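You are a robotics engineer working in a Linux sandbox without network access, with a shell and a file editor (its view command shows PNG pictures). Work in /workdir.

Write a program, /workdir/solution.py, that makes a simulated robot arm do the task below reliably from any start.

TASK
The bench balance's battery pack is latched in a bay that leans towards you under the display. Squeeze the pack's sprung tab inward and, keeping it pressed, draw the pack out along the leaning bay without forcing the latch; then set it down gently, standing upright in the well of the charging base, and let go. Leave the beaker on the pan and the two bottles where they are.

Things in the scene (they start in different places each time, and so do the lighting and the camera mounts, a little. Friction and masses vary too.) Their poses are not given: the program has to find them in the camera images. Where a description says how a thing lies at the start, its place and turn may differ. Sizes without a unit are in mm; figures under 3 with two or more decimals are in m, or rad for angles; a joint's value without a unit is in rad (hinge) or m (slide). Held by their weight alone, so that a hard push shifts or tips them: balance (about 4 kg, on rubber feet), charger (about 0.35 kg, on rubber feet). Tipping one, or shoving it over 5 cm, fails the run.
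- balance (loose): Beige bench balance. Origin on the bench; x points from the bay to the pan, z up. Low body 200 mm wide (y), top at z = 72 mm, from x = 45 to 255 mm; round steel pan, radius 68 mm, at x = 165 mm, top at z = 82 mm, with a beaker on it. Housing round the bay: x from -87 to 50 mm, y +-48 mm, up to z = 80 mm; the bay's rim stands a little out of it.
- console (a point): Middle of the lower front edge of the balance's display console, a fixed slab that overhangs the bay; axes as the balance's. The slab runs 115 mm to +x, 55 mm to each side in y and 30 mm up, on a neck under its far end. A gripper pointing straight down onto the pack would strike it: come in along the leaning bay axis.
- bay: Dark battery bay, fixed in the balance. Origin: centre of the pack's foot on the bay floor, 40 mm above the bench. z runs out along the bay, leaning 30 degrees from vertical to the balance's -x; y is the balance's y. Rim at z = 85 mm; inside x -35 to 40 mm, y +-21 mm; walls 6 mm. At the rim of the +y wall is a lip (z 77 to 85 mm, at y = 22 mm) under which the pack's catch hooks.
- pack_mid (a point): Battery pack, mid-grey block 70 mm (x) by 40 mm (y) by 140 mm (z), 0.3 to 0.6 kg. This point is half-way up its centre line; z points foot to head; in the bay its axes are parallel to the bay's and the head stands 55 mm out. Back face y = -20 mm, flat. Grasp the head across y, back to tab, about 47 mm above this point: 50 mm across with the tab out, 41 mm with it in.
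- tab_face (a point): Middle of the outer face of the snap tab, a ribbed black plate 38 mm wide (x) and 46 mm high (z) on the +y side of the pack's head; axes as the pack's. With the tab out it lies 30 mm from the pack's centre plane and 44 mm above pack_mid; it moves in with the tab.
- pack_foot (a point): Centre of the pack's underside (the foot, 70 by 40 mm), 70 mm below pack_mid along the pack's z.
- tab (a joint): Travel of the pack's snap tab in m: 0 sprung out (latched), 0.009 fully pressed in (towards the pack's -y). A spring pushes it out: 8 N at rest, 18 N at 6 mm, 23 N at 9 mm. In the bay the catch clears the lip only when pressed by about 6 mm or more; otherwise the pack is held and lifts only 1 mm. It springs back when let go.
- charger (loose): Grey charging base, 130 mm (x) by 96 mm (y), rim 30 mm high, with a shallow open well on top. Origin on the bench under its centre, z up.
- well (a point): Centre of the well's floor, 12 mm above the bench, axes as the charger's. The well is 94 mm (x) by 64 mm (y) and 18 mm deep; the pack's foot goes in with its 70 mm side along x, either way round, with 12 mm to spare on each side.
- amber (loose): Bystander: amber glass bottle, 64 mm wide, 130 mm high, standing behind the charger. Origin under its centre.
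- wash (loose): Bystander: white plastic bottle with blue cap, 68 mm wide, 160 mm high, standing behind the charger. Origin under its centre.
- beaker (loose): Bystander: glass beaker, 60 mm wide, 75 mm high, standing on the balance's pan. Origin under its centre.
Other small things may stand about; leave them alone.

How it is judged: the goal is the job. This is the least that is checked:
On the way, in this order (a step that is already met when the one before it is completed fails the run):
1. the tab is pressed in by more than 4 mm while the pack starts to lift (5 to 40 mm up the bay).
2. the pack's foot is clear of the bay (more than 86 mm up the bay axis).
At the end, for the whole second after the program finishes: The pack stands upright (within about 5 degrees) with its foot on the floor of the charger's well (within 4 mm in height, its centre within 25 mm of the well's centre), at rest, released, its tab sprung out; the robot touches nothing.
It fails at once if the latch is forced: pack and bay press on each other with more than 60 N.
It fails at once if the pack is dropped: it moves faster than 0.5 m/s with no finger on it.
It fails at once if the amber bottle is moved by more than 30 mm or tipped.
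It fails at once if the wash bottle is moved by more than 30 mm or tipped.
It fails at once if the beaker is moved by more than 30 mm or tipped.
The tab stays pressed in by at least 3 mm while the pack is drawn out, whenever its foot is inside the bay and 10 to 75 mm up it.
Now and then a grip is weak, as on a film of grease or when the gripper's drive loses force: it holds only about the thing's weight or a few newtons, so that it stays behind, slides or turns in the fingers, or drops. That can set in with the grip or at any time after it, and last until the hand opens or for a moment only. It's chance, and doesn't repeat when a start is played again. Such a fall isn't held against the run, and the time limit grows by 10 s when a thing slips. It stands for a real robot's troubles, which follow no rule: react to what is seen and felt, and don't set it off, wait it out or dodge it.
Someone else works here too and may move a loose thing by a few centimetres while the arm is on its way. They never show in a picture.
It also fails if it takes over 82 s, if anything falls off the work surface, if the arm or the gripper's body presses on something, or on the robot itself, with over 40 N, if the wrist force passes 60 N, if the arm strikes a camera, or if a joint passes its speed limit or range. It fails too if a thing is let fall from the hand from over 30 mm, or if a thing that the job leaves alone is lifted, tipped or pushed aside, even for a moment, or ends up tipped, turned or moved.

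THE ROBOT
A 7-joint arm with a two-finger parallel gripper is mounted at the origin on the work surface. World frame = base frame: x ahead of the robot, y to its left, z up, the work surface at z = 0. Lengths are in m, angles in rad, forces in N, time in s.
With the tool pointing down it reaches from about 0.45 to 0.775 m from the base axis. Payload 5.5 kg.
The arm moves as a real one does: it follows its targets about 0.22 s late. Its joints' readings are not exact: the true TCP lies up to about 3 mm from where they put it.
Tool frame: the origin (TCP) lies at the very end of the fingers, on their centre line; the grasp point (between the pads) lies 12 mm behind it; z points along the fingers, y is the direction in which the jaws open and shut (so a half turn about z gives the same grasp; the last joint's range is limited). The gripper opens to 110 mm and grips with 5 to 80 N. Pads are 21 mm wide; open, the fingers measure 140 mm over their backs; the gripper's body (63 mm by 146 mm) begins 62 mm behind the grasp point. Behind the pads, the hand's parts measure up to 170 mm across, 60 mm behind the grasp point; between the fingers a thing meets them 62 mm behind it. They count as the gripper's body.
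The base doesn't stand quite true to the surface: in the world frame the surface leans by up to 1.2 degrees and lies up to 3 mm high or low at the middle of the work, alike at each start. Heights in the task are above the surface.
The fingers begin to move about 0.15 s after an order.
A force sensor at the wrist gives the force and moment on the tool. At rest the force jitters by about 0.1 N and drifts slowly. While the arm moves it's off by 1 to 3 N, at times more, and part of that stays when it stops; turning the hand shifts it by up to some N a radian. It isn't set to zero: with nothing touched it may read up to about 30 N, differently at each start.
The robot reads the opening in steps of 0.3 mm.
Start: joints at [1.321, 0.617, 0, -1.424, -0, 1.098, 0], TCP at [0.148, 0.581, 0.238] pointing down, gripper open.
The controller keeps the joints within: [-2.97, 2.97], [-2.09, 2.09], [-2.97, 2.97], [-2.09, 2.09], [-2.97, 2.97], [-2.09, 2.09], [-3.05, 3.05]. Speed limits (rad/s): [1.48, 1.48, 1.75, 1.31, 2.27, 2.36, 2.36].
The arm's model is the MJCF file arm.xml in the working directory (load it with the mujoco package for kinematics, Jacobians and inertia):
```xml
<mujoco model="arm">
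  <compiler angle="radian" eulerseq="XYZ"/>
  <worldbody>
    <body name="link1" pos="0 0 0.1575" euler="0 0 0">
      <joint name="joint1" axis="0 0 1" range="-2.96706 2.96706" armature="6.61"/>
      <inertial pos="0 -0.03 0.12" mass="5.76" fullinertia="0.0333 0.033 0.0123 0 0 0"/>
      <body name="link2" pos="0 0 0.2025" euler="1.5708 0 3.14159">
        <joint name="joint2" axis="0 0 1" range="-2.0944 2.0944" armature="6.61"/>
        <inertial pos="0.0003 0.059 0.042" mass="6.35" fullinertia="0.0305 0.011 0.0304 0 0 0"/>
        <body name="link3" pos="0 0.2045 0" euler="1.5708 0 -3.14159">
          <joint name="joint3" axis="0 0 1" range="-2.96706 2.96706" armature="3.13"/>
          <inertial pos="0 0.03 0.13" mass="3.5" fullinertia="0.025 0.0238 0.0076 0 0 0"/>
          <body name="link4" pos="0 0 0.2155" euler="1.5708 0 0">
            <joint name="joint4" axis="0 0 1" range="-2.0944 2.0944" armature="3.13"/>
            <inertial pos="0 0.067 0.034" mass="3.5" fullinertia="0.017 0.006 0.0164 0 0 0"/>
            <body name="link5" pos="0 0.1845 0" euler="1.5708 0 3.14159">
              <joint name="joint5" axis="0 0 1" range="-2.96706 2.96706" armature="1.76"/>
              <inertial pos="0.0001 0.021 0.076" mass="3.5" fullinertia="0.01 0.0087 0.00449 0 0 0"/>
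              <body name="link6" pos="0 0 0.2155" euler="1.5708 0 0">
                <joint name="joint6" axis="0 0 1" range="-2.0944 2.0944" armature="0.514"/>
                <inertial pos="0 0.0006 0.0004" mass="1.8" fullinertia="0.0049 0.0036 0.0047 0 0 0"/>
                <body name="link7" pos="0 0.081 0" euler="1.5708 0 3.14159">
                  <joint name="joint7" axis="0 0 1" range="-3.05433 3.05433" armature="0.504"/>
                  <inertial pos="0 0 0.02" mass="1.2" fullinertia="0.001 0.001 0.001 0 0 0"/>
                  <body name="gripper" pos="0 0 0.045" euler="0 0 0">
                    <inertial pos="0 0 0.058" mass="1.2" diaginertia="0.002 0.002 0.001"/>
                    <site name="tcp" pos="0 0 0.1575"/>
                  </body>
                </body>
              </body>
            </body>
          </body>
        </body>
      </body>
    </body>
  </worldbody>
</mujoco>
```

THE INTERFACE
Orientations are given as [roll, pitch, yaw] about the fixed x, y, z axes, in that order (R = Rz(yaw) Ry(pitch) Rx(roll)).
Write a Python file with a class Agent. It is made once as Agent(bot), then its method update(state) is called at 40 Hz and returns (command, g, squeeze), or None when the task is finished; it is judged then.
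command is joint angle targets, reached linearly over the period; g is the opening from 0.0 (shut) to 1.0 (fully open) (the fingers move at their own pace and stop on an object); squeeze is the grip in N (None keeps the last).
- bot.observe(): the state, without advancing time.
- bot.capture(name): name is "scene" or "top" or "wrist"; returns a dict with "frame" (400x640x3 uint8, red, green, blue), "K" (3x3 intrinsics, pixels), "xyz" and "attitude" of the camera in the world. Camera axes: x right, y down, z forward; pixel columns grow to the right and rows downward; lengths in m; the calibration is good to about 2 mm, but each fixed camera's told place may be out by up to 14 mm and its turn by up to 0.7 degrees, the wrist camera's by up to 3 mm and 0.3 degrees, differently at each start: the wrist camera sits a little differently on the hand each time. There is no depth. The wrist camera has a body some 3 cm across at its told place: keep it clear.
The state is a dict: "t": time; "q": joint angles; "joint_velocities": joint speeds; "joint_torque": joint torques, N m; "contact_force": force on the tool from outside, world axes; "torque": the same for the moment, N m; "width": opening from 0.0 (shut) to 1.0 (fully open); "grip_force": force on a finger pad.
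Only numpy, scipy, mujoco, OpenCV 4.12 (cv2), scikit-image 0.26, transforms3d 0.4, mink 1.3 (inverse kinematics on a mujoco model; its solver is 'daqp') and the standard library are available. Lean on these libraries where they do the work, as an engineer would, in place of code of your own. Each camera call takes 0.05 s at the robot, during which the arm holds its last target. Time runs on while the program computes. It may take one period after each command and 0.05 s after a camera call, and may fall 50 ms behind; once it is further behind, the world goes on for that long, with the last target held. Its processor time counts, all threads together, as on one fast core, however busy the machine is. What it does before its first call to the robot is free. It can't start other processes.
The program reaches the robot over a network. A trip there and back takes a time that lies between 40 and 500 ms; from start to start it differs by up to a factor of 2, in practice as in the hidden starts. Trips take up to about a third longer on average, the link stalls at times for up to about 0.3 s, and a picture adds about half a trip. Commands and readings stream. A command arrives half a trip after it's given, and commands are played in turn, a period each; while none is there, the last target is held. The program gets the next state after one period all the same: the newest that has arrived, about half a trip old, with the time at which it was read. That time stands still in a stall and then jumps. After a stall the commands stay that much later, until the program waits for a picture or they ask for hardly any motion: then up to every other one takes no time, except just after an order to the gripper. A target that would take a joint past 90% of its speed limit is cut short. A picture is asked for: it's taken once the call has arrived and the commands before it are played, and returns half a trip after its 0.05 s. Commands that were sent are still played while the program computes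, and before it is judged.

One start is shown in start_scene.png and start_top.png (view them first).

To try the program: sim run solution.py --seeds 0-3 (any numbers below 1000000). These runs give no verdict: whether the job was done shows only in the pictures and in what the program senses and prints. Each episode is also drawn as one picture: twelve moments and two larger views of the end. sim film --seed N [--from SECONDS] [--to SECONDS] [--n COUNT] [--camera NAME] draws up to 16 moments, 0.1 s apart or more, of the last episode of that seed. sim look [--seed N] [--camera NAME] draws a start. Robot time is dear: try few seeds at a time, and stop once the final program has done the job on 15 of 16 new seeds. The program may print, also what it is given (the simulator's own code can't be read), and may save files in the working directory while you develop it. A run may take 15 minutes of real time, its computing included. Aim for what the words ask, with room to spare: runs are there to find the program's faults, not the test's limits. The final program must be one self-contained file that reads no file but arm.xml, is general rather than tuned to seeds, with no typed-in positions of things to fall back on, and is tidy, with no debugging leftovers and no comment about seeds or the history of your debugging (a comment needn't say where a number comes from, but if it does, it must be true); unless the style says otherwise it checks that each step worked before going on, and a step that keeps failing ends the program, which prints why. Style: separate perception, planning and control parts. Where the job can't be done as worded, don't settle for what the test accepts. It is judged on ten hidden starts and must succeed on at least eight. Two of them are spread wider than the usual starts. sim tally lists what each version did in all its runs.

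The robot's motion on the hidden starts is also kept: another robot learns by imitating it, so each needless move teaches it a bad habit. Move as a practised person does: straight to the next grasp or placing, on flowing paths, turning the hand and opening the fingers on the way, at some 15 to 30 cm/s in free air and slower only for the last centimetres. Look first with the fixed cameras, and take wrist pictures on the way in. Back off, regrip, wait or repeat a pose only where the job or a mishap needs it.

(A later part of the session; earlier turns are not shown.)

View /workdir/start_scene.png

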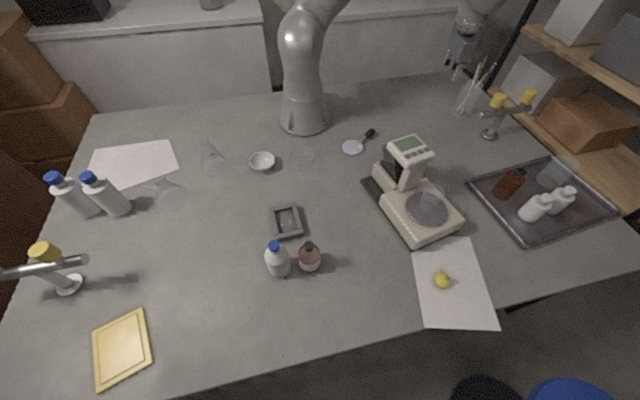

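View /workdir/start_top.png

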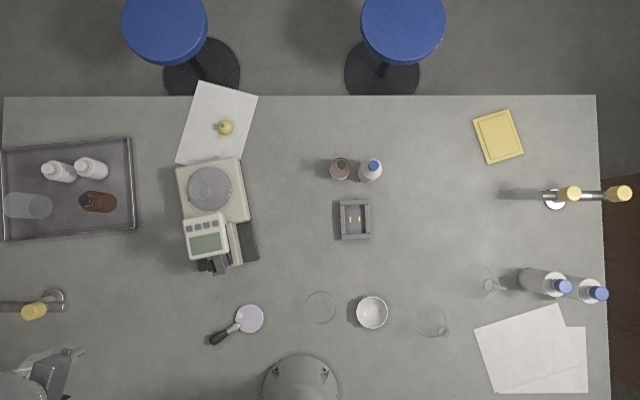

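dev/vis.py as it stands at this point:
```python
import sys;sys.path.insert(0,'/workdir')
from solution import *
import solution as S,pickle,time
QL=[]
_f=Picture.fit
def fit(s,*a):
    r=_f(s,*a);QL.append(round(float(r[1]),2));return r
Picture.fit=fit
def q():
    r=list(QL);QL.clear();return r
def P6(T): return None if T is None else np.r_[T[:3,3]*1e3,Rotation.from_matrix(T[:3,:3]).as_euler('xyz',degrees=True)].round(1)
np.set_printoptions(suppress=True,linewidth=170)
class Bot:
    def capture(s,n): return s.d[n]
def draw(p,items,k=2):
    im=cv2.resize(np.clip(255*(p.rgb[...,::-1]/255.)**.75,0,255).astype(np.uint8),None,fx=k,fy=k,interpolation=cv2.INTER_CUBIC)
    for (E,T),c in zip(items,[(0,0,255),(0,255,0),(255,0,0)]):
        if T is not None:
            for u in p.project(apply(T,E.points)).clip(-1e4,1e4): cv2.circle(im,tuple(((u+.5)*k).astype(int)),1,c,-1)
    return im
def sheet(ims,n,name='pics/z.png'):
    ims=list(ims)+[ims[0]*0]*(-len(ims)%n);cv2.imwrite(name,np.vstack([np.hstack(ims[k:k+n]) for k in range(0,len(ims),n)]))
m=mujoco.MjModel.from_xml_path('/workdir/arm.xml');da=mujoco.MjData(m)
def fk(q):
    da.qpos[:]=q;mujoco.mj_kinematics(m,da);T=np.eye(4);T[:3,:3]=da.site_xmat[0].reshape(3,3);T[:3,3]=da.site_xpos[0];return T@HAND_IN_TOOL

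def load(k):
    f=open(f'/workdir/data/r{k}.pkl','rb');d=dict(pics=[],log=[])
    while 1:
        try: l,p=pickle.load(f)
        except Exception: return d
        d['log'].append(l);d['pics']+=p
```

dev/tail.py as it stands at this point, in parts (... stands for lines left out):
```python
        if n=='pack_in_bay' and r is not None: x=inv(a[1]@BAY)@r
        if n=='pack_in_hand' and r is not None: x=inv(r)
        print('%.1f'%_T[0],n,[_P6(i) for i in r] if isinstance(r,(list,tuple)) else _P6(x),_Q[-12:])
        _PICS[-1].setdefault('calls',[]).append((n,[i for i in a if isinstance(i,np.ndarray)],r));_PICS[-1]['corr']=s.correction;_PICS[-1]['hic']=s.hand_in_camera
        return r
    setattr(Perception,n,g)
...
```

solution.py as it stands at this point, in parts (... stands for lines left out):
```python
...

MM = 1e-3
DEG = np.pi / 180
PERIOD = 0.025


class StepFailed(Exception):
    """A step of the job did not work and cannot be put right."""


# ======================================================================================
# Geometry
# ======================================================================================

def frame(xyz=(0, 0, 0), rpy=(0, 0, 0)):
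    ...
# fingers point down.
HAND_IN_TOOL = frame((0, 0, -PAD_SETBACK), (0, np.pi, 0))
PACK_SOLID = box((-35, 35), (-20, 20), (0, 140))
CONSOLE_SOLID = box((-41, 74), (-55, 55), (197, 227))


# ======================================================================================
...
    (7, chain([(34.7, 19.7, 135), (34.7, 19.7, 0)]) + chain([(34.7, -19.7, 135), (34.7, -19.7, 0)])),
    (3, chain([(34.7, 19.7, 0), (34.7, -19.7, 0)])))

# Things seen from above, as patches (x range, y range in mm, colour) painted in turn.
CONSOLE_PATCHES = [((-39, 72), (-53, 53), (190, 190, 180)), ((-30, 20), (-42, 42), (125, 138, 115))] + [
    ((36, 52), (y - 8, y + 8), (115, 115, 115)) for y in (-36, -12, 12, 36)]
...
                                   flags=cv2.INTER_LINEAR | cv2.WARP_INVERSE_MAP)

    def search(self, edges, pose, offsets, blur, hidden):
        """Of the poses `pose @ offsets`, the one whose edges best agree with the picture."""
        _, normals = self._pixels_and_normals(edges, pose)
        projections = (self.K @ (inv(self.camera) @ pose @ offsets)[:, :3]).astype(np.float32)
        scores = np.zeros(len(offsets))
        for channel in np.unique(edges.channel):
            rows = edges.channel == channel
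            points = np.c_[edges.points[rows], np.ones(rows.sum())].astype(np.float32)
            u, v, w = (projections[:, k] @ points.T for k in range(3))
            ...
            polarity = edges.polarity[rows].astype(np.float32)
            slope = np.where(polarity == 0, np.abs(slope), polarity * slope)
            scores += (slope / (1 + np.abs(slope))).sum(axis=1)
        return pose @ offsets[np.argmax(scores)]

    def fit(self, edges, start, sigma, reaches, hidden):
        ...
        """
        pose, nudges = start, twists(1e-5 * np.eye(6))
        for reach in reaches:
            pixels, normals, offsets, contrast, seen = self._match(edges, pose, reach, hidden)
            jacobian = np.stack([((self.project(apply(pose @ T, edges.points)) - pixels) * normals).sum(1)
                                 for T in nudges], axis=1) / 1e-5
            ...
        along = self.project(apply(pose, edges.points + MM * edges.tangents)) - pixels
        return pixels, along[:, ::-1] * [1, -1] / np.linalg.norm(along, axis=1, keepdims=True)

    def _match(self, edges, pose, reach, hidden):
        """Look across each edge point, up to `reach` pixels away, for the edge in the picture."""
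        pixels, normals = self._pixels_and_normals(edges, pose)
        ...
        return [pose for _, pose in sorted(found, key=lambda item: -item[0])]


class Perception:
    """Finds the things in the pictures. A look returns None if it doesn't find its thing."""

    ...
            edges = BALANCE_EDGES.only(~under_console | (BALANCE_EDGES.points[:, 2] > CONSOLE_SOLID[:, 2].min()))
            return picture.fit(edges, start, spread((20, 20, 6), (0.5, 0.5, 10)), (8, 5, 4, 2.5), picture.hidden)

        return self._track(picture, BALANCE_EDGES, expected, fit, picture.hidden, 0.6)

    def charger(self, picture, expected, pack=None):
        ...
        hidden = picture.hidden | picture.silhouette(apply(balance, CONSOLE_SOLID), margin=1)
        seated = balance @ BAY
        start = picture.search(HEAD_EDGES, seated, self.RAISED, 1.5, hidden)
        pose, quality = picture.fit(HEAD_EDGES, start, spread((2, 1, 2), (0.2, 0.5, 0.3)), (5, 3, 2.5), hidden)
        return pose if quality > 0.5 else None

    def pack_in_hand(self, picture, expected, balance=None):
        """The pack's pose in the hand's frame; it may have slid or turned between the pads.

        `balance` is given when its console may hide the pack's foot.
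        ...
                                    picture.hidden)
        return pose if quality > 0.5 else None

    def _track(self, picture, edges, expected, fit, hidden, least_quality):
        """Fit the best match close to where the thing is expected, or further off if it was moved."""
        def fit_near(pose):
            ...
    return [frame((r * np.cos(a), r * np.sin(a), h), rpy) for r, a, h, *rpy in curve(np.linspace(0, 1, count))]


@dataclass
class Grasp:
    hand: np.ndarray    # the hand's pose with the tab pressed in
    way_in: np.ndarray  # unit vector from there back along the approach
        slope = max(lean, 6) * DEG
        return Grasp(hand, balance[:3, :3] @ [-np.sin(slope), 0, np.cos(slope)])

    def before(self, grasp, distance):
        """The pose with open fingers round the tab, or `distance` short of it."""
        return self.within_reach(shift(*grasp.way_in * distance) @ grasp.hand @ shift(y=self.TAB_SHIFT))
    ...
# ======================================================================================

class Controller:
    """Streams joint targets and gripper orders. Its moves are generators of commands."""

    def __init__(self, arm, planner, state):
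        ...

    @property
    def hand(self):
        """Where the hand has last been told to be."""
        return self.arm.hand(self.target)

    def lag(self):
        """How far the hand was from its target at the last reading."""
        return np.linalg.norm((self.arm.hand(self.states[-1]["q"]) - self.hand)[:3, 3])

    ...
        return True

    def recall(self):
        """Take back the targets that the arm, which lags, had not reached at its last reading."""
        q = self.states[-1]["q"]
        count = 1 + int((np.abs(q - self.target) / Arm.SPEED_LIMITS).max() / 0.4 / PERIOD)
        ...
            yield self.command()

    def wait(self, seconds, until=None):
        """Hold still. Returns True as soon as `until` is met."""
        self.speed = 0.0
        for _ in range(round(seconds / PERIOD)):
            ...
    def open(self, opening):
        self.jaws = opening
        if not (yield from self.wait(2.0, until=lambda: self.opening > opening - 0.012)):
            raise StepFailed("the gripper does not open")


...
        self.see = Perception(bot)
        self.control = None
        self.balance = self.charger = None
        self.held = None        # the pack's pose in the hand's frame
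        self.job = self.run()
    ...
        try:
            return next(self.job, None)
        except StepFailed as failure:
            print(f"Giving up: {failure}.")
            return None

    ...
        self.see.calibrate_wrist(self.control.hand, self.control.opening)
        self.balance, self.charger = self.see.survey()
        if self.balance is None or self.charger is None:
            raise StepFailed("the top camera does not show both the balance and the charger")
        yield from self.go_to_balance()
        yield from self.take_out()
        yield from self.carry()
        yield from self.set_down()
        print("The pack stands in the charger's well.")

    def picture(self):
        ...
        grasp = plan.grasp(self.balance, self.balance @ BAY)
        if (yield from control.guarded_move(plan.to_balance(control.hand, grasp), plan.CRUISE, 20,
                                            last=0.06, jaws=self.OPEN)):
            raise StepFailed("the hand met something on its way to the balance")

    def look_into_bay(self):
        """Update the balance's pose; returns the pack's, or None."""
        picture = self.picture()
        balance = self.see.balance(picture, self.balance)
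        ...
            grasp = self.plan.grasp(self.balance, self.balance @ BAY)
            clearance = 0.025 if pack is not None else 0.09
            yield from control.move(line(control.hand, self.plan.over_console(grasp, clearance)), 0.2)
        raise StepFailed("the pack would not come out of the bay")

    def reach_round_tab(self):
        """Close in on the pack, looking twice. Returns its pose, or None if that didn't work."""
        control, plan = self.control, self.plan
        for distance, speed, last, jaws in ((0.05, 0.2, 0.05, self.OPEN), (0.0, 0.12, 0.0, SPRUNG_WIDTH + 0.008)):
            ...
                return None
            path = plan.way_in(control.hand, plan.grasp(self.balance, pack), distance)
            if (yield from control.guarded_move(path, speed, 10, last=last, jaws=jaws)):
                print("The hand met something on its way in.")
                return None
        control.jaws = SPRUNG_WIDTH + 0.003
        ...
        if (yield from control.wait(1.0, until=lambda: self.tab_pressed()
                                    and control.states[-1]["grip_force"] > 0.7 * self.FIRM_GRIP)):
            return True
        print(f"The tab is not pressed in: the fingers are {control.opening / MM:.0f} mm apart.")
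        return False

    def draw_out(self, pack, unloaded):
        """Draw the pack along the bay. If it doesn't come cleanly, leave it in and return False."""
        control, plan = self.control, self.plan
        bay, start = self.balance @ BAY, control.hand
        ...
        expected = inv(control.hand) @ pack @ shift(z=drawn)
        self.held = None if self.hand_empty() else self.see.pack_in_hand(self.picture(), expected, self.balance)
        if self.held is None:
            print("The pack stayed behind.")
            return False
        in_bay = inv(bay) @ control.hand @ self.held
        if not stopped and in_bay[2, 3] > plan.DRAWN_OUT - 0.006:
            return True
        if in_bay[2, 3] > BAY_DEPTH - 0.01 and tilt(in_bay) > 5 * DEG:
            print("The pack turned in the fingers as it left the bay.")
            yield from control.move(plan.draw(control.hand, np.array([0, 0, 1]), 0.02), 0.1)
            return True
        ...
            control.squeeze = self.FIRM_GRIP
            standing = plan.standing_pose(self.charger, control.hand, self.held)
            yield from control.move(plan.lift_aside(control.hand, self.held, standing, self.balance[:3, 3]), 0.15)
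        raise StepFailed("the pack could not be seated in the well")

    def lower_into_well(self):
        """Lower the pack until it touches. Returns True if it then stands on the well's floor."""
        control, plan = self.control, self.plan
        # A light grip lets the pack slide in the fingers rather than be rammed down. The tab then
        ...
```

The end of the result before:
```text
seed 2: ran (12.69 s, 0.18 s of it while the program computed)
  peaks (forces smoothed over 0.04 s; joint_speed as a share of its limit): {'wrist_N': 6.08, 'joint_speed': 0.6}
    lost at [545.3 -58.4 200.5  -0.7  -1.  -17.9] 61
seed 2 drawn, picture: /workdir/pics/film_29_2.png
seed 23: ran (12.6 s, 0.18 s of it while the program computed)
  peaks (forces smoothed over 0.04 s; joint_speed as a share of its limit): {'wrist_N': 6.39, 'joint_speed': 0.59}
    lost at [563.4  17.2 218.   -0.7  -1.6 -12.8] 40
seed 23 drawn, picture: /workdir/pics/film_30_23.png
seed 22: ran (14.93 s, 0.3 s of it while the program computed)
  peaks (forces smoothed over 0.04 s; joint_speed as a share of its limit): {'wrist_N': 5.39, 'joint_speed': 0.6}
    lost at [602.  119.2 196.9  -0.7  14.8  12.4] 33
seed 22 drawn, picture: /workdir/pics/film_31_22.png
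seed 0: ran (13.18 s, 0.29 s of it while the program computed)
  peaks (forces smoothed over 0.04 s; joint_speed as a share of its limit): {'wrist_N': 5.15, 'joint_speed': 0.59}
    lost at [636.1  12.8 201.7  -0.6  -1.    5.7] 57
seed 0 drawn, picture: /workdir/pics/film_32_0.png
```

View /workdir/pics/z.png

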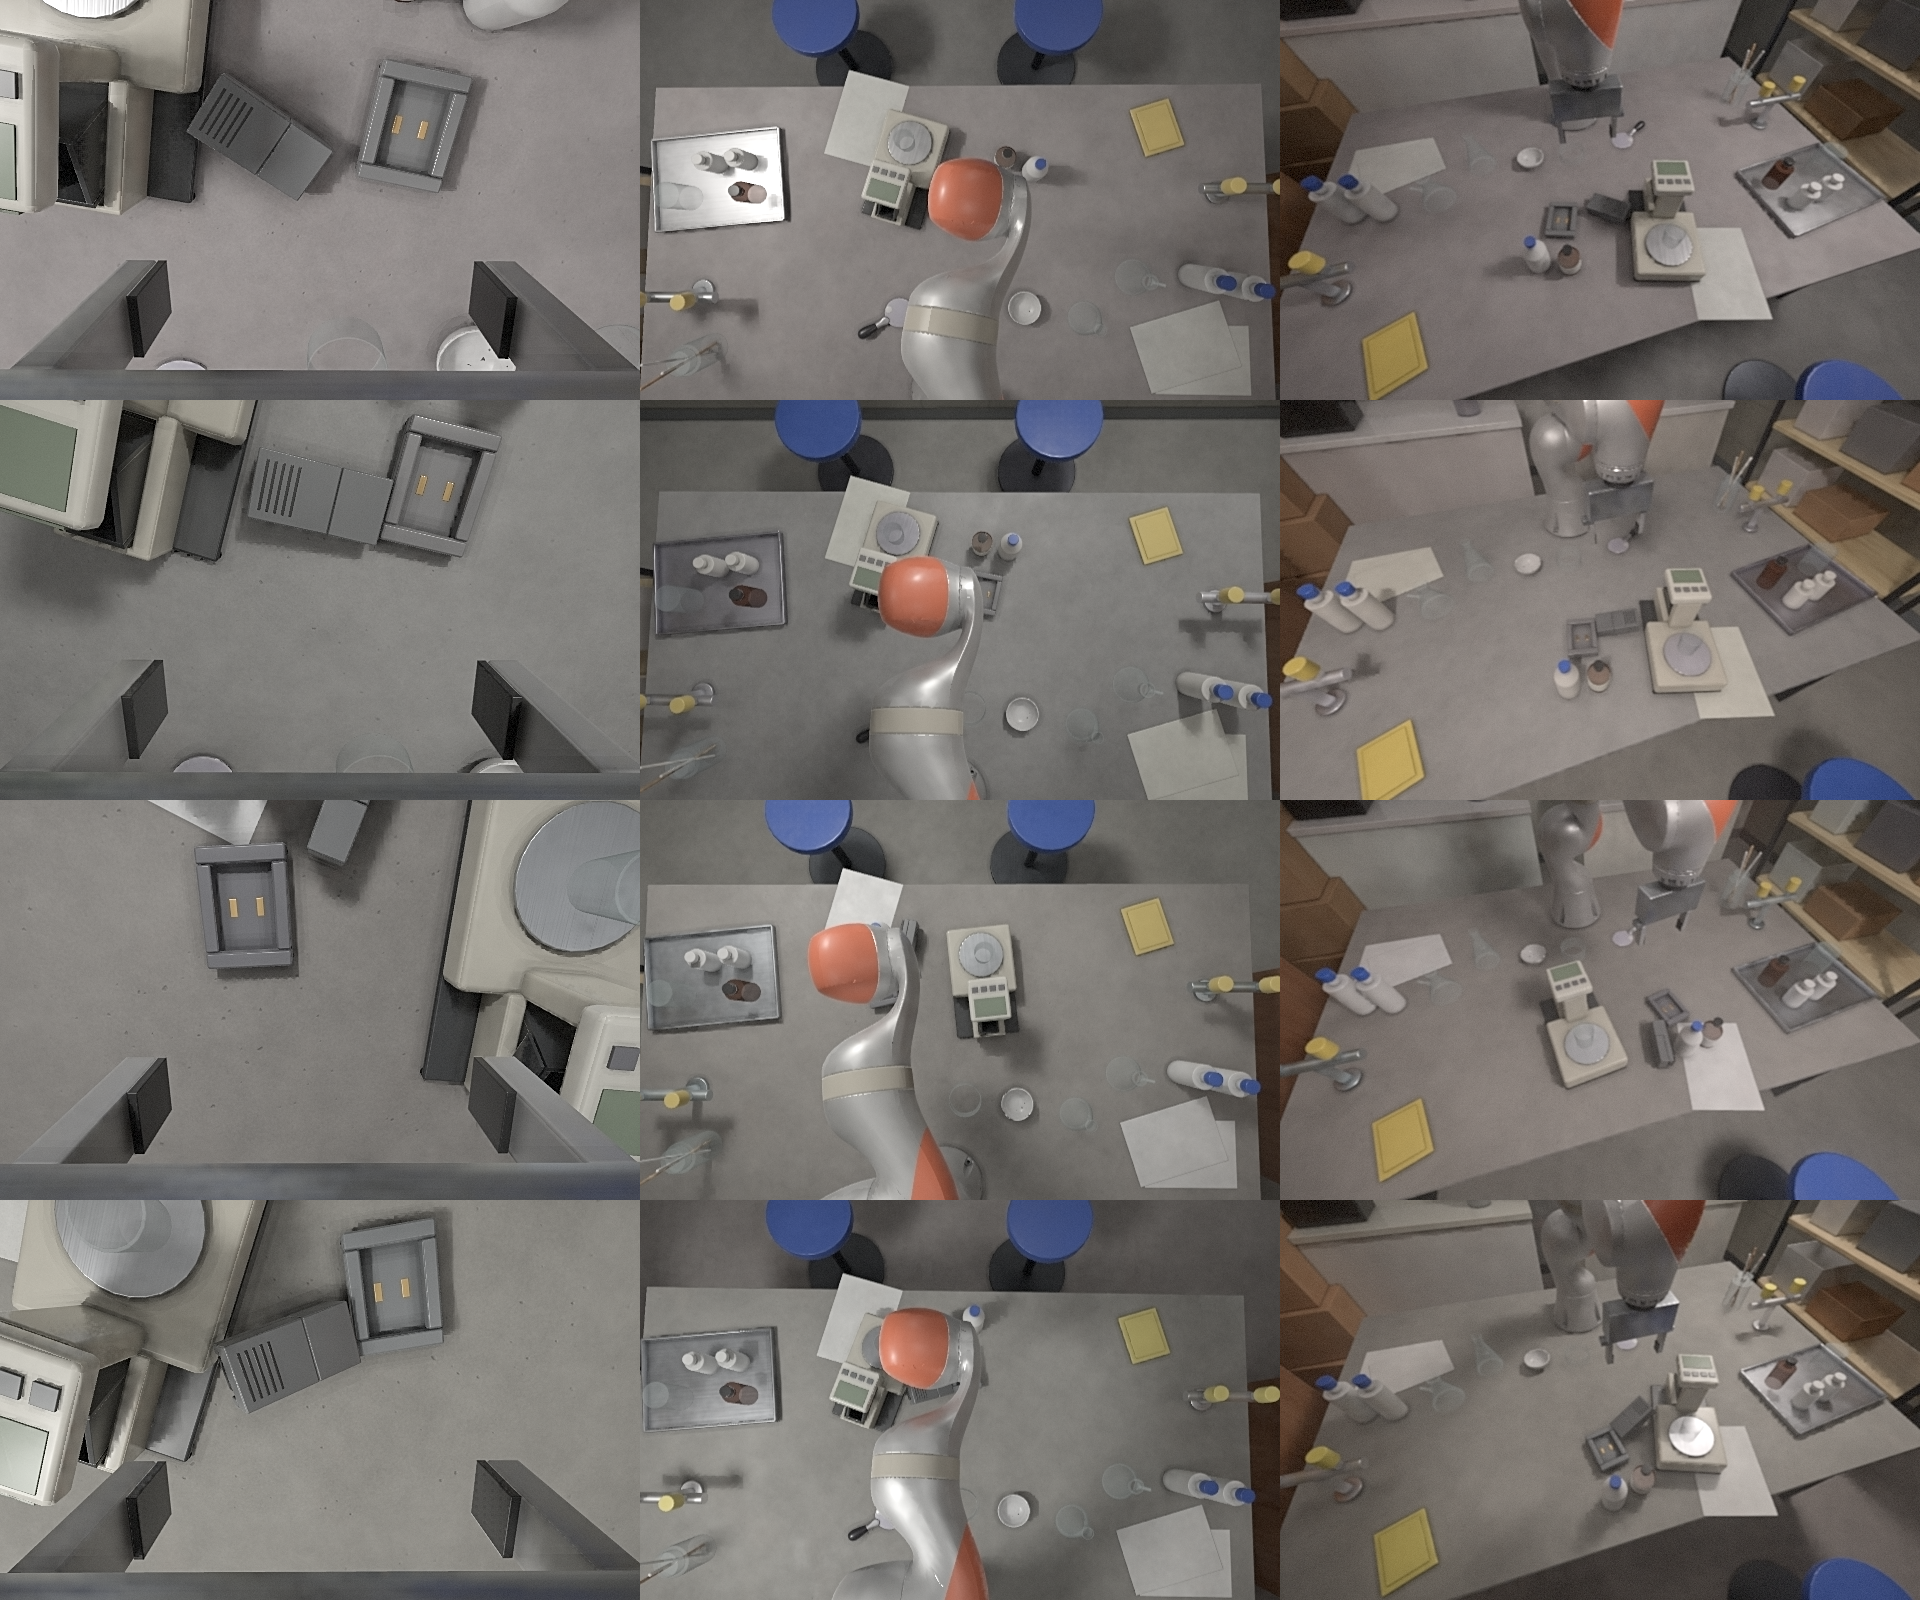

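```bash
cd /workdir; python - <<'E'
s=open('dev/p0.py').read()
s=s.replace('''# ======================================================================================
# Geometry''','''class PackLost(Exception):
    """The pack is no longer in the hand, and where it went is not known."""


# ======================================================================================
# Geometry''')
s=s.replace('''CONSOLE_SOLID = box((-41, 74), (-55, 55), (197, 227))
''','''CONSOLE_SOLID = box((-41, 74), (-55, 55), (197, 228))
BALANCE_SOLIDS = [CONSOLE_SOLID,
                  box((-87, 74), (-48, 48), (0, 100)),      # housing
                  box((-20, 74), (-35, 35), (0, 197)),      # the bay's rim and the console's neck
                  box((45, 255), (-100, 100), (0, 82)),     # body and pan
                  box((100, 230), (-65, 65), (0, 160))]     # wherever the beaker is on the pan
CHARGER_SOLID = box((-65, 65), (-48, 48), (0, 30))
BOTTLES_SOLID = box((100, 200), (-90, 90), (0, 162))        # room left for them behind the charger
''')
open('dev/p0.py','w').write(s)

s=open('dev/p1.py').read()
s=s.replace('''# Things seen from above''','''# Upper face of a pack that lies on a broad or a narrow side, by (width, height) in mm. The frame
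# is on the bench under its middle, with x towards the head.
LYING_EDGES = {(width, height): Edges((7, outline((-70, 70), (-width / 2, width / 2), height)))
               for width, height in ((70, 44), (40, 70))}

# Things seen from above''')
s=s.replace('''class Perception:''','''@dataclass
class LoosePack:
    pose: np.ndarray
    section: tuple | None   # (width, height) in mm if it lies, None if it stands


class Perception:''')
s=s.replace("return self._track(picture, BALANCE_EDGES, expected, fit, picture.hidden, 0.6)","return self._track(picture, BALANCE_EDGES, expected, fit, picture.hidden, 0.7)")
s=s.replace('''(5, 3, 2.5), hidden)
        return pose if quality > 0.5 else None''','''(5, 3, 2.5), hidden)
        return pose if quality > 0.65 else None''')
s=s.replace('''    def _track(''','''    def loose_pack(self, picture, centre, radius, balance, charger):
        """The pack, standing or lying within `radius` mm of the point `centre`."""
        hidden = picture.hidden | picture.silhouette(apply(charger, CHARGER_SOLID), margin=1)
        for solid in BALANCE_SOLIDS[:4]:
            hidden |= picture.silhouette(apply(balance, solid), margin=1)
        centre = on_bench(shift(*centre), balance)[:3, 3]
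        around, close = grid(x=span(radius, 6), y=span(radius, 6)), grid(x=span(6, 2), y=span(6, 2), yaw=span(6, 2))
        found = []
        for section, edges in [(None, HEAD_EDGES), *LYING_EDGES.items()]:
            mask = hidden if section else picture.hidden
            matches = [picture.match(edges, frame(centre, (0, 0, yaw * DEG)), around, 3.5, mask)
                       for yaw in range(0, 180 if section else 360, 10)]
            for pose, _ in sorted(matches, key=lambda match: -match[1])[:4]:
                start = picture.search(edges, pose, close, 1.5, mask)
                pose, quality = picture.fit(edges, start, spread((5, 5, 8), (0.01, 0.01, 5)), (5, 3, 2.5), mask)
                found.append((quality, LoosePack(pose, section)))
        quality, pack = max(found, key=lambda item: item[0])
        if quality < 0.6:
            return None
        if pack.section:
            ends = [pack.pose, pack.pose @ frame(rpy=(0, 0, np.pi))]
            pack.pose = max(ends, key=lambda pose: self._detail(picture, pose @ shift(0.045, 0, pack.section[1] * MM)))
            pack.pose[2, 3] = centre[2]
        return pack

    @staticmethod
    def _detail(picture, patch):
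        """How much fine pattern a patch shows: the head has ribs and grooves, the foot is plain."""
        view = picture.plan_view(picture.channels[GREY], patch, 0.015, MM)
        return np.std(cv2.GaussianBlur(view, (0, 0), 0.8) - cv2.GaussianBlur(view, (0, 0), 3))

    def _track(''')
s=s.replace('''        """Of the poses `pose @ offsets`, the one whose edges best agree with the picture."""
''','''        """Of the poses `pose @ offsets`, the one whose edges best agree with the picture."""
        return self.match(edges, pose, offsets, blur, hidden)[0]

    def match(self, edges, pose, offsets, blur, hidden):
        """As `search`, but returns the pose's score as well."""
''').replace("return pose @ offsets[np.argmax(scores)]","return pose @ offsets[np.argmax(scores)], scores.max()").replace("self._match(","self._measure(").replace("def _match(","def _measure(")
open('dev/p1.py','w').write(s)

s=open('dev/p2.py').read()
s=s.replace('''@dataclass
class Grasp''','''class Obstacles:
    """The things on the bench as boxes, against the hand and the pack as balls."""

    # Rows of x, y, z and radius: the gripper's body, the camera, the flange and the wrist.
    HAND = np.array([(0, -50, 92, 38), (0, 0, 92, 38), (0, 50, 92, 38), (68, 0, 124, 22), (0, 0, 170, 55),
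                     (0, 0, 271, 90)]) * MM
    PACK = np.array([(x, 0, z, 28) for x in (-15, 15) for z in (20, 70, 120)]) * MM

    def __init__(self, balance, charger):
        self.boxes = [(inv(balance), solid) for solid in BALANCE_SOLIDS] + [
            (inv(charger), solid) for solid in (CHARGER_SOLID, BOTTLES_SOLID)]

    def clearance(self, poses, balls):
        """The least distance from any box of balls fixed in a frame that takes these poses."""
        centres = np.array([apply(T, balls[:, :3]) for T in poses])
        distances = []
        for to_box, corners in self.boxes:
            local = apply(to_box, centres)
            distances.append(np.linalg.norm(local - local.clip(corners[0], corners[-1]), axis=-1) - balls[:, 3])
        return np.min(distances)

    def allow(self, hands, held=None, margin=0.01):
        return self.clearance(hands, self.HAND) > margin and (
            held is None or self.clearance([T @ held for T in hands], self.PACK) > margin)


@dataclass
class Grasp''')
s=s.rstrip()+'''


class RecoveryPlanner:
    """Plans the moves that pick up a pack which has fallen."""

    HOLD = 0.045    # from the middle of a lying pack to where it is held, towards the head

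    def __init__(self, planner, obstacles):
        self.planner, self.arm, self.obstacles = planner, planner.arm, obstacles

    def reachable(self, hands):
        return all(Arm.FOLDED - 0.001 < self.arm.stretch(T) < Arm.STRETCHED for T in hands)

    def viewpoint(self, point, height):
        """Pose from which the wrist camera looks straight down on about that point."""
        bearing = np.arctan2(point[1], point[0])
        radius = np.clip(np.hypot(*point[:2]) - 0.03, 0.42, 0.72)
        return self.planner.within_reach(
            frame((radius * np.cos(bearing), radius * np.sin(bearing), height), (0, -15 * DEG, bearing)))

    def route(self, q, end, held=None):
        """The lowest arch from the arm's pose to `end` that is clear of things, or None."""
        hand = self.arm.hand(q)
        for height in np.arange(0.2, 0.56, 0.07):
            up, down = (shift(z=max(height - T[2, 3], 0.02)) @ T for T in (hand, end))
            path = [self.planner.within_reach(T) for T in sweep([hand, up, up, down, down, end], 30)]
            away = [T for T in path if min(np.linalg.norm((T - P)[:3, 3]) for P in (hand, end)) > 0.04]
            if self.reachable(path) and (not away or self.obstacles.allow(away, held)):
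                try:
                    self.arm.follow(q, path)
                    return path
                except StepFailed:
                    return None
        return None

    def lying_grasps(self, pack):
        """Grasps across the head of a lying pack, those that lean most towards the head first."""
        grip = pack.pose @ shift(self.HOLD, 0, pack.section[1] * MM / 2 + 0.004)
        bearing = np.arctan2(grip[1, 3], grip[0, 3])
        turns = sorted((0, np.pi), key=lambda turn: -np.cos(heading(grip) + turn - bearing))
        for lean, turn in itertools.product((40, 25, 12, 5), turns):
            hand = grip @ frame(rpy=(0, lean * DEG, 0)) @ frame(rpy=(0, 0, turn))
            way_in = [hand, hand @ shift(z=0.07), shift(z=0.1) @ hand]
            if self.reachable(way_in) and self.obstacles.allow(way_in, margin=0.004):
                yield hand

    def stand_up(self, q, pack):
        """Path that turns a lying pack, now in the hand, upright just above a free spot."""
        held = inv(self.arm.hand(q)) @ pack.pose @ frame((-0.07, 0, pack.section[1] * MM / 2 - 0.004),
                                                        (0, np.pi / 2 - 3 * DEG, 0))
        now = pack.pose[:3, 3]
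        spots = [(x, y, yaw) for x in np.arange(0.44, 0.7, 0.05) for y in span(0.35, 0.05)
                 for yaw in span(180 * DEG, 30 * DEG)]
        spots.sort(key=lambda spot: np.hypot(*(spot[:2] - now[:2])) + 0.06 * abs(spot[2]))
        for x, y, yaw in spots:
            standing = frame((x, y, now[2] + 0.015), (0, 0, heading(pack.pose) + yaw))
            end = standing @ inv(held)
            leaving, from_above = end @ shift(z=0.07), frame((x, y, now[2] + 0.12))
            if (self.reachable([end, leaving, from_above]) and self.obstacles.allow([end, leaving], held, 0.03)
                    and self.obstacles.clearance([from_above], np.array([[0, 0, 0.05, 0.1]])) > 0):
                path = self.route(q, end, held)
                if path:
                    return path
        raise StepFailed("there is no free spot to stand the pack on")


'''
open('dev/p2.py','w').write(s)
E
cat > dev/p3.py <<'E'
# ======================================================================================
# Control
# ======================================================================================

class Controller:
    """Streams joint targets and gripper orders. Its moves are generators of commands."""

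    EASING = 70.0   # N/s at which the grip is eased, so that the tab doesn't snap out

    def __init__(self, arm, planner, state):
        self.arm, self.planner = arm, planner
        self.target = np.array(state["q"], float)
        self.jaws, self.squeeze = JAW_STROKE, 20.0
        self.speed = 0.0
        self.states = [state]
        self._squeeze_sent = self.squeeze

    def sense(self, state):
        self.states = self.states[-23:] + [state]

    @property
    def opening(self):
        return self.states[-1]["width"] * JAW_STROKE

    @property
    def force(self):
        return np.asarray(self.states[-1]["contact_force"])

    @property
    def hand(self):
        """Where the hand has last been told to be."""
        return self.arm.hand(self.target)

    def lag(self):
        """How far the hand was from its target at the last reading."""
        return np.linalg.norm((self.arm.hand(self.states[-1]["q"]) - self.hand)[:3, 3])

    def force_step(self):
        """The change in force since a moment ago; the reading itself has no fixed zero."""
        return self.force - np.median([state["contact_force"] for state in self.states[:-4] or self.states], axis=0)

    def gripping(self):
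        return self.states[-1]["grip_force"] > 0.7 * self.squeeze

    def command(self):
        self._squeeze_sent = max(self.squeeze, self._squeeze_sent - self.EASING * PERIOD)
        return self.target, self.jaws / JAW_STROKE, self._squeeze_sent

    def move(self, hands, speeds, last=0.0, jaws=None, guard=np.inf, along=None, until=None):
        """Follow a path, changing the opening to `jaws` on the way.

        Stops when `until` is met, or at a contact of over `guard` newtons (in the direction `along`,
        if that is given). Returns True if it stopped short.
        """
        targets = self.planner.timed(self.target, hands, speeds, self.speed, last)
        openings = np.linspace(self.jaws, self.jaws if jaws is None else jaws, len(targets) + 1)[1:]
        self.speed = 0.0
        for self.target, self.jaws in zip(targets, openings):
            yield self.command()
            step = self.force_step()
            if (np.linalg.norm(step) if along is None else step @ along) > guard:
                yield from self._recall()
                return True
            if until and until():
                return True
        self.speed = last
        return False

    def touch_down(self, depth, speed):
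        """Sink until the load meets something. Returns True if it did."""
        return self.move(line(self.hand, shift(z=-depth) @ self.hand, 3), speed, guard=3, along=UP)

    def wait(self, seconds, until=None):
        """Hold still. Returns True as soon as `until` is met."""
        self.speed = 0.0
        for _ in range(round(seconds / PERIOD)):
            if until and until():
                return True
            yield self.command()
        return False

    def settle(self):
        return self.wait(0.8, until=lambda: self.lag() < 0.003)

    def open(self, opening):
        self.jaws = opening
        if not (yield from self.wait(2.0, until=lambda: self.opening > opening - 0.012)):
            raise StepFailed("the gripper does not open")

    def _recall(self):
        """Take back the targets that the arm, which lags, had not reached at its last reading."""
        q = self.states[-1]["q"]
        count = 1 + int((np.abs(q - self.target) / Arm.SPEED_LIMITS).max() / 0.4 / PERIOD)
        for self.target in np.linspace(self.target, q, count + 1)[1:]:
            yield self.command()


# ======================================================================================
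# The job
# ======================================================================================

class Agent:
    TRIES = 5
    OPEN, SHUT = 0.078, 0.030   # openings; the fingers only reach SHUT if they hold nothing
    # Grips in N. The firm one is twice what presses the tab fully in. With the others the pack
    # slides in the fingers before it can be rammed against anything; the medium one still keeps
    # the catch clear of the lip.
    FIRM_GRIP, MEDIUM_GRIP, LIGHT_GRIP = 45.0, 20.0, 12.0

    def __init__(self, bot):
        self.arm = Arm()
        self.plan = Planner(self.arm)
        self.see = Perception(bot)
        self.control = None
        self.balance = self.charger = None
        self.held = None        # the pack's pose in the hand's frame
        self.job = self.run()

    def update(self, state):
        if self.control is None:
            self.control = Controller(self.arm, self.plan, state)
        self.control.sense(state)
        try:
            return next(self.job, None)
        except StepFailed as failure:
            print(f"Giving up: {failure}.")
            return None

    def run(self):
        self.survey()
        step = self.from_bay
        for _ in range(self.TRIES):
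            try:
                yield from step()
                print("The pack stands in the charger's well.")
                return
            except PackLost as reason:
                print(f"Looking for the pack: {reason}.")
                step = self.from_anywhere
        raise StepFailed("the pack keeps getting lost")

    def survey(self):
        self.see.calibrate_wrist(self.control.hand, self.control.opening)
        for _ in range(self.TRIES):
            self.balance, self.charger = self.see.survey()
            if self.balance is not None and self.charger is not None:
                return
        raise StepFailed("the top camera does not show both the balance and the charger")

    def from_bay(self):
        yield from self.go_to_balance()
        yield from self.take_out()
        yield from self.carry()
        yield from self.set_down()

    def picture(self):
        return self.see.wrist_picture(self.control.opening)

    def tab_pressed(self):
        return -0.004 < self.control.opening - PRESSED_WIDTH < 0.002

    def hand_empty(self):
        return self.control.opening < PRESSED_WIDTH - 0.005

    def check_held(self):
        if self.hand_empty():
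            raise PackLost("it slipped out of the fingers")

    # ---- Taking the pack out ----

    def go_to_balance(self):
        control, plan = self.control, self.plan
        path = plan.to_balance(control.hand, plan.grasp(self.balance, self.balance @ BAY))
        if (yield from control.move(path, plan.CRUISE, last=0.06, jaws=self.OPEN, guard=20)):
            raise StepFailed("the hand met something on its way to the balance")

    def take_out(self):
        control, plan = self.control, self.plan
        for _ in range(self.TRIES):
            pack = yield from self.reach_round_tab()
            if pack is not None:
                unloaded = control.force
                pressed = shift(*pack[:3, 2] * 0.0005) @ plan.grasp(self.balance, pack).hand   # off the bay's floor
                if (yield from self.squeeze_tab(pressed)) and (yield from self.draw_out(pack, unloaded)):
                    return
            yield from control.open(self.OPEN)
            view = plan.over_console(plan.grasp(self.balance, self.balance @ BAY), 0.09 if pack is None else 0.015)
            yield from control.move(line(control.hand, view), 0.2)
        raise StepFailed("the pack would not come out of the bay")

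    def reach_round_tab(self):
        """Close in on the pack, looking twice. Returns its pose, or None if that didn't work."""
        control, plan = self.control, self.plan
        for distance, speed, last, jaws in ((0.05, 0.2, 0.05, self.OPEN), (0.0, 0.12, 0.0, SPRUNG_WIDTH + 0.01)):
            pack = self.look_into_bay(self.picture())
            if pack is None:
                print("The pack is not clearly seen in the bay.")
                return None
            path = plan.way_in(control.hand, plan.grasp(self.balance, pack), distance)
            if (yield from control.move(path, speed, last=last, jaws=jaws, guard=10)):
                print("The hand met something on its way in.")
                return None
        control.jaws = SPRUNG_WIDTH + 0.003
        yield from control.settle()
        return pack

    def look_into_bay(self, picture):
        """Update the balance's pose; returns the pack's, or None."""
        balance = self.see.balance(picture, self.balance)
        if balance is None:
            return None
        self.balance = balance
        return self.see.pack_in_bay(picture, balance)

    def squeeze_tab(self, pressed):
        """Close the fingers while the hand shifts to `pressed`, so that the one on the pack's back stays put."""
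        control = self.control
        control.squeeze, control.jaws = self.FIRM_GRIP, SPRUNG_WIDTH + 0.002
        yield from control.move(line(control.hand, self.plan.within_reach(pressed), 3), 0.009,
                                jaws=PRESSED_WIDTH - 0.001)
        control.jaws = self.SHUT
        if (yield from control.wait(1.2, until=lambda: self.tab_pressed() and control.gripping())):
            return True
        print(f"The tab is not pressed in: the fingers are {control.opening / MM:.0f} mm apart.")
        return False

    def draw_out(self, pack, unloaded):
        """Draw the pack along the bay. If it doesn't come cleanly, leave it in and return False."""
        control, plan = self.control, self.plan
        bay, start = self.balance @ BAY, control.hand
        axis, raised = bay[:3, 2], (inv(bay) @ pack)[2, 3]
        stopped = yield from control.move(
            plan.draw(start, axis, plan.DRAWN_OUT - raised), [0.03, 0.06] + [0.12] * 9, guard=25,
            until=lambda: not self.tab_pressed() or np.linalg.norm(control.force - unloaded) > 28)
        drawn = axis @ (control.hand - start)[:3, 3]
        foot = raised + drawn
        if not stopped:
            self.held = self.see.pack_in_hand(self.picture(), inv(control.hand) @ pack @ shift(z=drawn), self.balance)
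            if self.held is not None:
                in_bay = inv(bay) @ control.hand @ self.held
                foot = in_bay[2, 3]
                if foot > BAY_DEPTH - 0.01 and tilt(in_bay) > 8 * DEG:
                    print("The pack turned in the fingers as it left the bay.")
                    yield from control.move(plan.draw(control.hand, UP, 0.02), 0.1, guard=15)
                    return True
                if foot > plan.DRAWN_OUT - 0.007:
                    return True
        if self.hand_empty():
            print("The pack stayed behind.")
            return False
        print("The grip is not sound; putting the pack back to grip it again.")
        control.squeeze = self.MEDIUM_GRIP
        if foot > 0.003:
            speeds = np.interp(np.linspace(foot, 0, 11), (0.004, 0.025), (0.012, 0.06))
            yield from control.move(plan.draw(control.hand, -axis, foot - 0.001), speeds, guard=8, along=axis,
                                    until=self.hand_empty)
        yield from control.settle()
        return False

    # ---- Standing it in the charger ----

    def carry(self):
        control, plan = self.control, self.plan
        self.charger = on_bench(self.charger, self.balance)
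        standing = plan.standing_pose(self.charger, control.hand, self.held)
        stopped = yield from control.move(plan.to_charger(control.hand, self.held, self.balance, standing),
                                          plan.CRUISE, last=0.05, guard=15, until=self.hand_empty)
        self.check_held()
        if stopped:
            print("The pack met something; lifting it over.")
            yield from self.lift_to_charger()

    def lift_to_charger(self):
        plan, hand = self.plan, self.control.hand
        standing = plan.standing_pose(self.charger, hand, self.held)
        yield from self.travel(plan.within_reach(plan.beside_well(self.held, standing, hand[:3, 3])), self.held)

    def set_down(self):
        control, plan = self.control, self.plan
        for attempt in range(self.TRIES):
            picture = self.look_at_pack()
            charger = self.see.charger(picture, self.charger, picture.hand @ self.held)
            if charger is None:
                print("The charger is not clearly seen; looking from higher up.")
            else:
                self.charger = charger
                if (yield from self.lower_into_well()):
                    yield from self.let_go()
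                    return
                print("The pack is not seated in the well; lifting it to try again.")
            control.squeeze = self.FIRM_GRIP
            standing = plan.standing_pose(self.charger, control.hand, self.held)
            if charger is None:
                standing = shift(z=0.04 * (attempt + 1)) @ standing
            yield from control.move(plan.lift_aside(control.hand, self.held, standing, self.balance[:3, 3]), 0.15)
        raise StepFailed("the pack could not be seated in the well")

    def look_at_pack(self):
        """Update the pack's pose in the hand; returns the picture."""
        picture = self.picture()
        self.check_held()
        held = self.see.pack_in_hand(picture, self.held)
        if held is not None:
            self.held = held
        return picture

    def lower_into_well(self):
        """Lower the pack until it touches. Returns True if it then stands on the well's floor."""
        control, plan = self.control, self.plan
        control.squeeze = self.LIGHT_GRIP + 350 * abs(inv(self.held)[0, 3])     # more if it hangs off centre
        eased = self.held.copy()
        eased[1, 3] = -0.003    # the tab comes part of the way out, which shifts the pack in the hand
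        standing = plan.standing_pose(self.charger, control.hand, eased)
        touched = yield from control.move(*plan.into_well(control.hand, eased, standing), last=plan.TOUCH_SPEED,
                                          guard=7, along=UP, until=self.hand_empty)
        if not touched:
            touched = yield from control.touch_down(0.016, plan.TOUCH_SPEED)
        self.look_at_pack()
        return self.in_well(control.hand @ self.held) and (touched or not self.control.gripping())

    def in_well(self, pack):
        seat = inv(self.charger @ shift(z=WELL_FLOOR)) @ pack
        return np.all(np.abs(seat[:3, 3]) < [0.015, 0.015, 0.01]) and tilt(seat) < 6 * DEG

    def let_go(self):
        control = self.control
        pack = control.hand @ self.held
        yield from control.open(self.OPEN)
        yield from control.move(line(control.hand, self.plan.within_reach(control.hand @ shift(z=0.08))), 0.18)
        pack = self.see.standing_pack(self.picture(), pack)
        if pack is None or not self.in_well(pack):
            raise PackLost("it is not seen standing in the well")

    # ---- Picking it up after a fall ----

    def recovery(self):
        return RecoveryPlanner(self.plan, Obstacles(self.balance, self.charger))

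    def travel(self, end, held=None, jaws=None):
        path = self.recovery().route(self.control.target, end, held)
        if path is None:
            raise StepFailed(f"there is no clear way to {end[:3, 3].round(2)}")
        yield from self.follow_route(path, held is not None, jaws)

    def follow_route(self, path, loaded, jaws=None):
        stopped = yield from self.control.move(path, self.plan.CRUISE, jaws=jaws, guard=20,
                                               until=self.hand_empty if loaded else None)
        if loaded:
            self.check_held()
        if stopped:
            raise StepFailed("the hand met something on its way")

    def from_anywhere(self):
        """Find the pack near the hand, and finish the job from there."""
        pack = yield from self.find_pack()
        if pack is None:
            yield from self.from_bay()
            return
        if pack.section:
            yield from self.stand_up(pack)
            raise PackLost("it has been stood up on the bench")
        if self.in_well(pack.pose):
            return
        yield from self.pick_standing(pack.pose)
        yield from self.lift_to_charger()
        yield from self.set_down()

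    def find_pack(self):
        """Look from high up, then from closer. Returns the loose pack, or None if it is in the bay."""
        control = self.control
        point = self.arm.hand(control.states[-1]["q"])[:3, 3]
        for height, radius in ((0.38, 220), (0.28, 36)):
            yield from self.travel(self.recovery().viewpoint(point, height), jaws=JAW_STROKE)
            yield from control.settle()
            picture = self.picture()
            if np.linalg.norm(point[:2] - self.balance[:2, 3]) < 0.16 and self.look_into_bay(picture) is not None:
                return None
            charger = self.see.charger(picture, self.charger)
            self.charger = self.charger if charger is None else charger
            pack = self.see.loose_pack(picture, point, radius, self.balance, self.charger)
            if pack is None:
                raise StepFailed("the fallen pack is not to be seen")
            point = pack.pose[:3, 3]
        return pack

    def stand_up(self, pack):
        """Take a lying pack by its head and stand it on the bench."""
        control, recovery = self.control, self.recovery()
        for grasp in recovery.lying_grasps(pack):
            path = recovery.route(control.target, grasp @ shift(z=0.07))
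            if path:
                break
        else:
            raise StepFailed("the fallen pack lies where the hand cannot take it")
        yield from self.follow_route(path, False, jaws=pack.section[0] * MM + 0.036)
        if (yield from control.move(line(control.hand, grasp), 0.06, guard=8)):
            raise PackLost("the fingers met something beside it")
        yield from control.settle()
        control.squeeze, control.jaws = self.FIRM_GRIP, self.SHUT
        if not (yield from control.wait(1.5, until=control.gripping)):
            yield from control.open(JAW_STROKE)
            raise PackLost("the fingers did not get hold of it")
        yield from self.follow_route(recovery.stand_up(control.target, pack), True)
        control.squeeze = self.MEDIUM_GRIP
        yield from control.settle()
        yield from control.touch_down(0.035, 0.01)
        yield from control.wait(0.2)
        yield from control.open(JAW_STROKE)
        yield from control.move(line(control.hand, control.hand @ shift(z=0.07)), 0.15)

    def pick_standing(self, pack):
        control, plan = self.control, self.plan
        grasp = plan.top_grasp(pack)
        yield from self.travel(plan.before(grasp, 0.06), jaws=self.OPEN)
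        if (yield from control.move(line(control.hand, plan.before(grasp, 0)), 0.08, guard=8)):
            raise PackLost("the fingers met something beside it")
        control.jaws = SPRUNG_WIDTH + 0.003
        yield from control.settle()
        if not (yield from self.squeeze_tab(shift(z=0.0005) @ grasp.hand)):
            yield from control.open(self.OPEN)
            raise PackLost("the fingers did not get hold of it")
        self.held = inv(control.hand) @ pack
E
python - <<'E'
s=open('/workdir/dev/p2.py').read()
s=s.replace('''    def before(''','''    def top_grasp(self, pack):
        return Grasp(pack @ shift(0, self.PRESSED_CENTRE, self.GRASPS[0][2] * MM), UP)

    def before(''')
open('/workdir/dev/p2.py','w').write(s)
s=open('/workdir/dev/p0.py').read().replace("PERIOD = 0.025\n","PERIOD = 0.025\nUP = np.array([0.0, 0.0, 1.0])\n");open('/workdir/dev/p0.py','w').write(s)
s=open('/workdir/dev/tail.py').read().replace("        x=r\n","        x=r\n        if n=='loose_pack' and r is not None: x=r.pose;print(r.section);r0=r;_PICS[-1]['loose']=(r.pose,r.section)\n").replace("if isinstance(i,np.ndarray)],r))","if isinstance(i,np.ndarray)],x if n=='loose_pack' else r))");open('/workdir/dev/tail.py','w').write(s)
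E
cat dev/p[0-3].py > solution.py
cat > dev/t6.py <<'E'
from vis import *
b=Bot();pe=Perception(b);ims=[];arm=Arm();pl=Planner(arm)
for s in ('2d','23d','22d','0d'):
    d=load(s);calls=[(n,r,c) for c in d['pics'] for n,a,r in c.get('calls',[])]
    B=[r for n,r,c in calls if n=='balance'][-1];C=on_bench(calls[0][1][1],B);c=calls[-1][2];pe.correction=c['corr'];pe.hand_in_camera=c['hic']
    b.d={'wrist':d['pics'][-3]};p=pe.wrist_picture(.11);C2=pe.charger(p,C);C=C if C2 is None else C2;q()
    t=time.time();k=pe.loose_pack(p,p.hand[:3,3],220,B,C);print(s,C2 is None,q(),k and (P6(k.pose),k.section),round(time.time()-t,2))
    if not k: ims.append(draw(p,[],1));continue
    im=draw(p,[(LYING_EDGES.get(k.section,HEAD_EDGES),k.pose)],1);cv2.circle(im,tuple(p.project(apply(k.pose,[[.05,0,.044]]))[0].astype(int)),5,(0,255,0),-1);ims.append(im)
    if not k.section: continue
    R=RecoveryPlanner(pl,Obstacles(B,C));q0=d['log'][-2][1][0];t=time.time()
    for g in R.lying_grasps(k):
        path=R.route(q0,g@shift(z=.07));print('grasp',P6(g),path is not None)
        if path: break
    else: continue
    q1=arm.follow(arm.follow(q0,path)[-1],line(path[-1],g))[-1];P=R.stand_up(q1,k);J=pl.timed(q1,P,.28);print('stand',P6(P[-1]),J[-1].round(2),len(J)/40,max(T[2,3] for T in P),round(time.time()-t,2))
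sheet(ims,2)
E
python dev/t6.py
```

View /workdir/pics/z.png

```text
2d False [0.77, 0.46, 0.75, 0.56, 0.93, 0.76, 0.93, 0.4, 0.66, 0.88, 0.67, 0.23] (array([565.4,  -1.1,  -1.9,  -0. ,  -0. ,  49.3]), (70, 44)) 0.97
23d False [0.37, 0.48, 0.33, 0.38, 0.57, 0.39, 0.43, 0.28, 0.47, 0.78, 0.4, 0.51] (array([624.4, 116.7,  -2.2,  -0. ,  -0. , -15.2]), (40, 70)) 0.9
22d False [0.51, 0.53, 0.45, 0.6, 0.5, 0.36, 0.4, 0.5, 0.85, 0.35, 0.37, 0.43] (array([560.6, -35.5,  -5.1,   0. ,   0. ,   6.4]), (40, 70)) 0.97
0d False [0.4, 0.41, 0.37, 0.38, 0.77, 0.81, 0.38, 0.44, 0.79, 0.53, 0.31, 0.41] (array([632.5,  33.9,  -2.1,   0. ,  -0. , 111.4]), (70, 44)) 0.95
```

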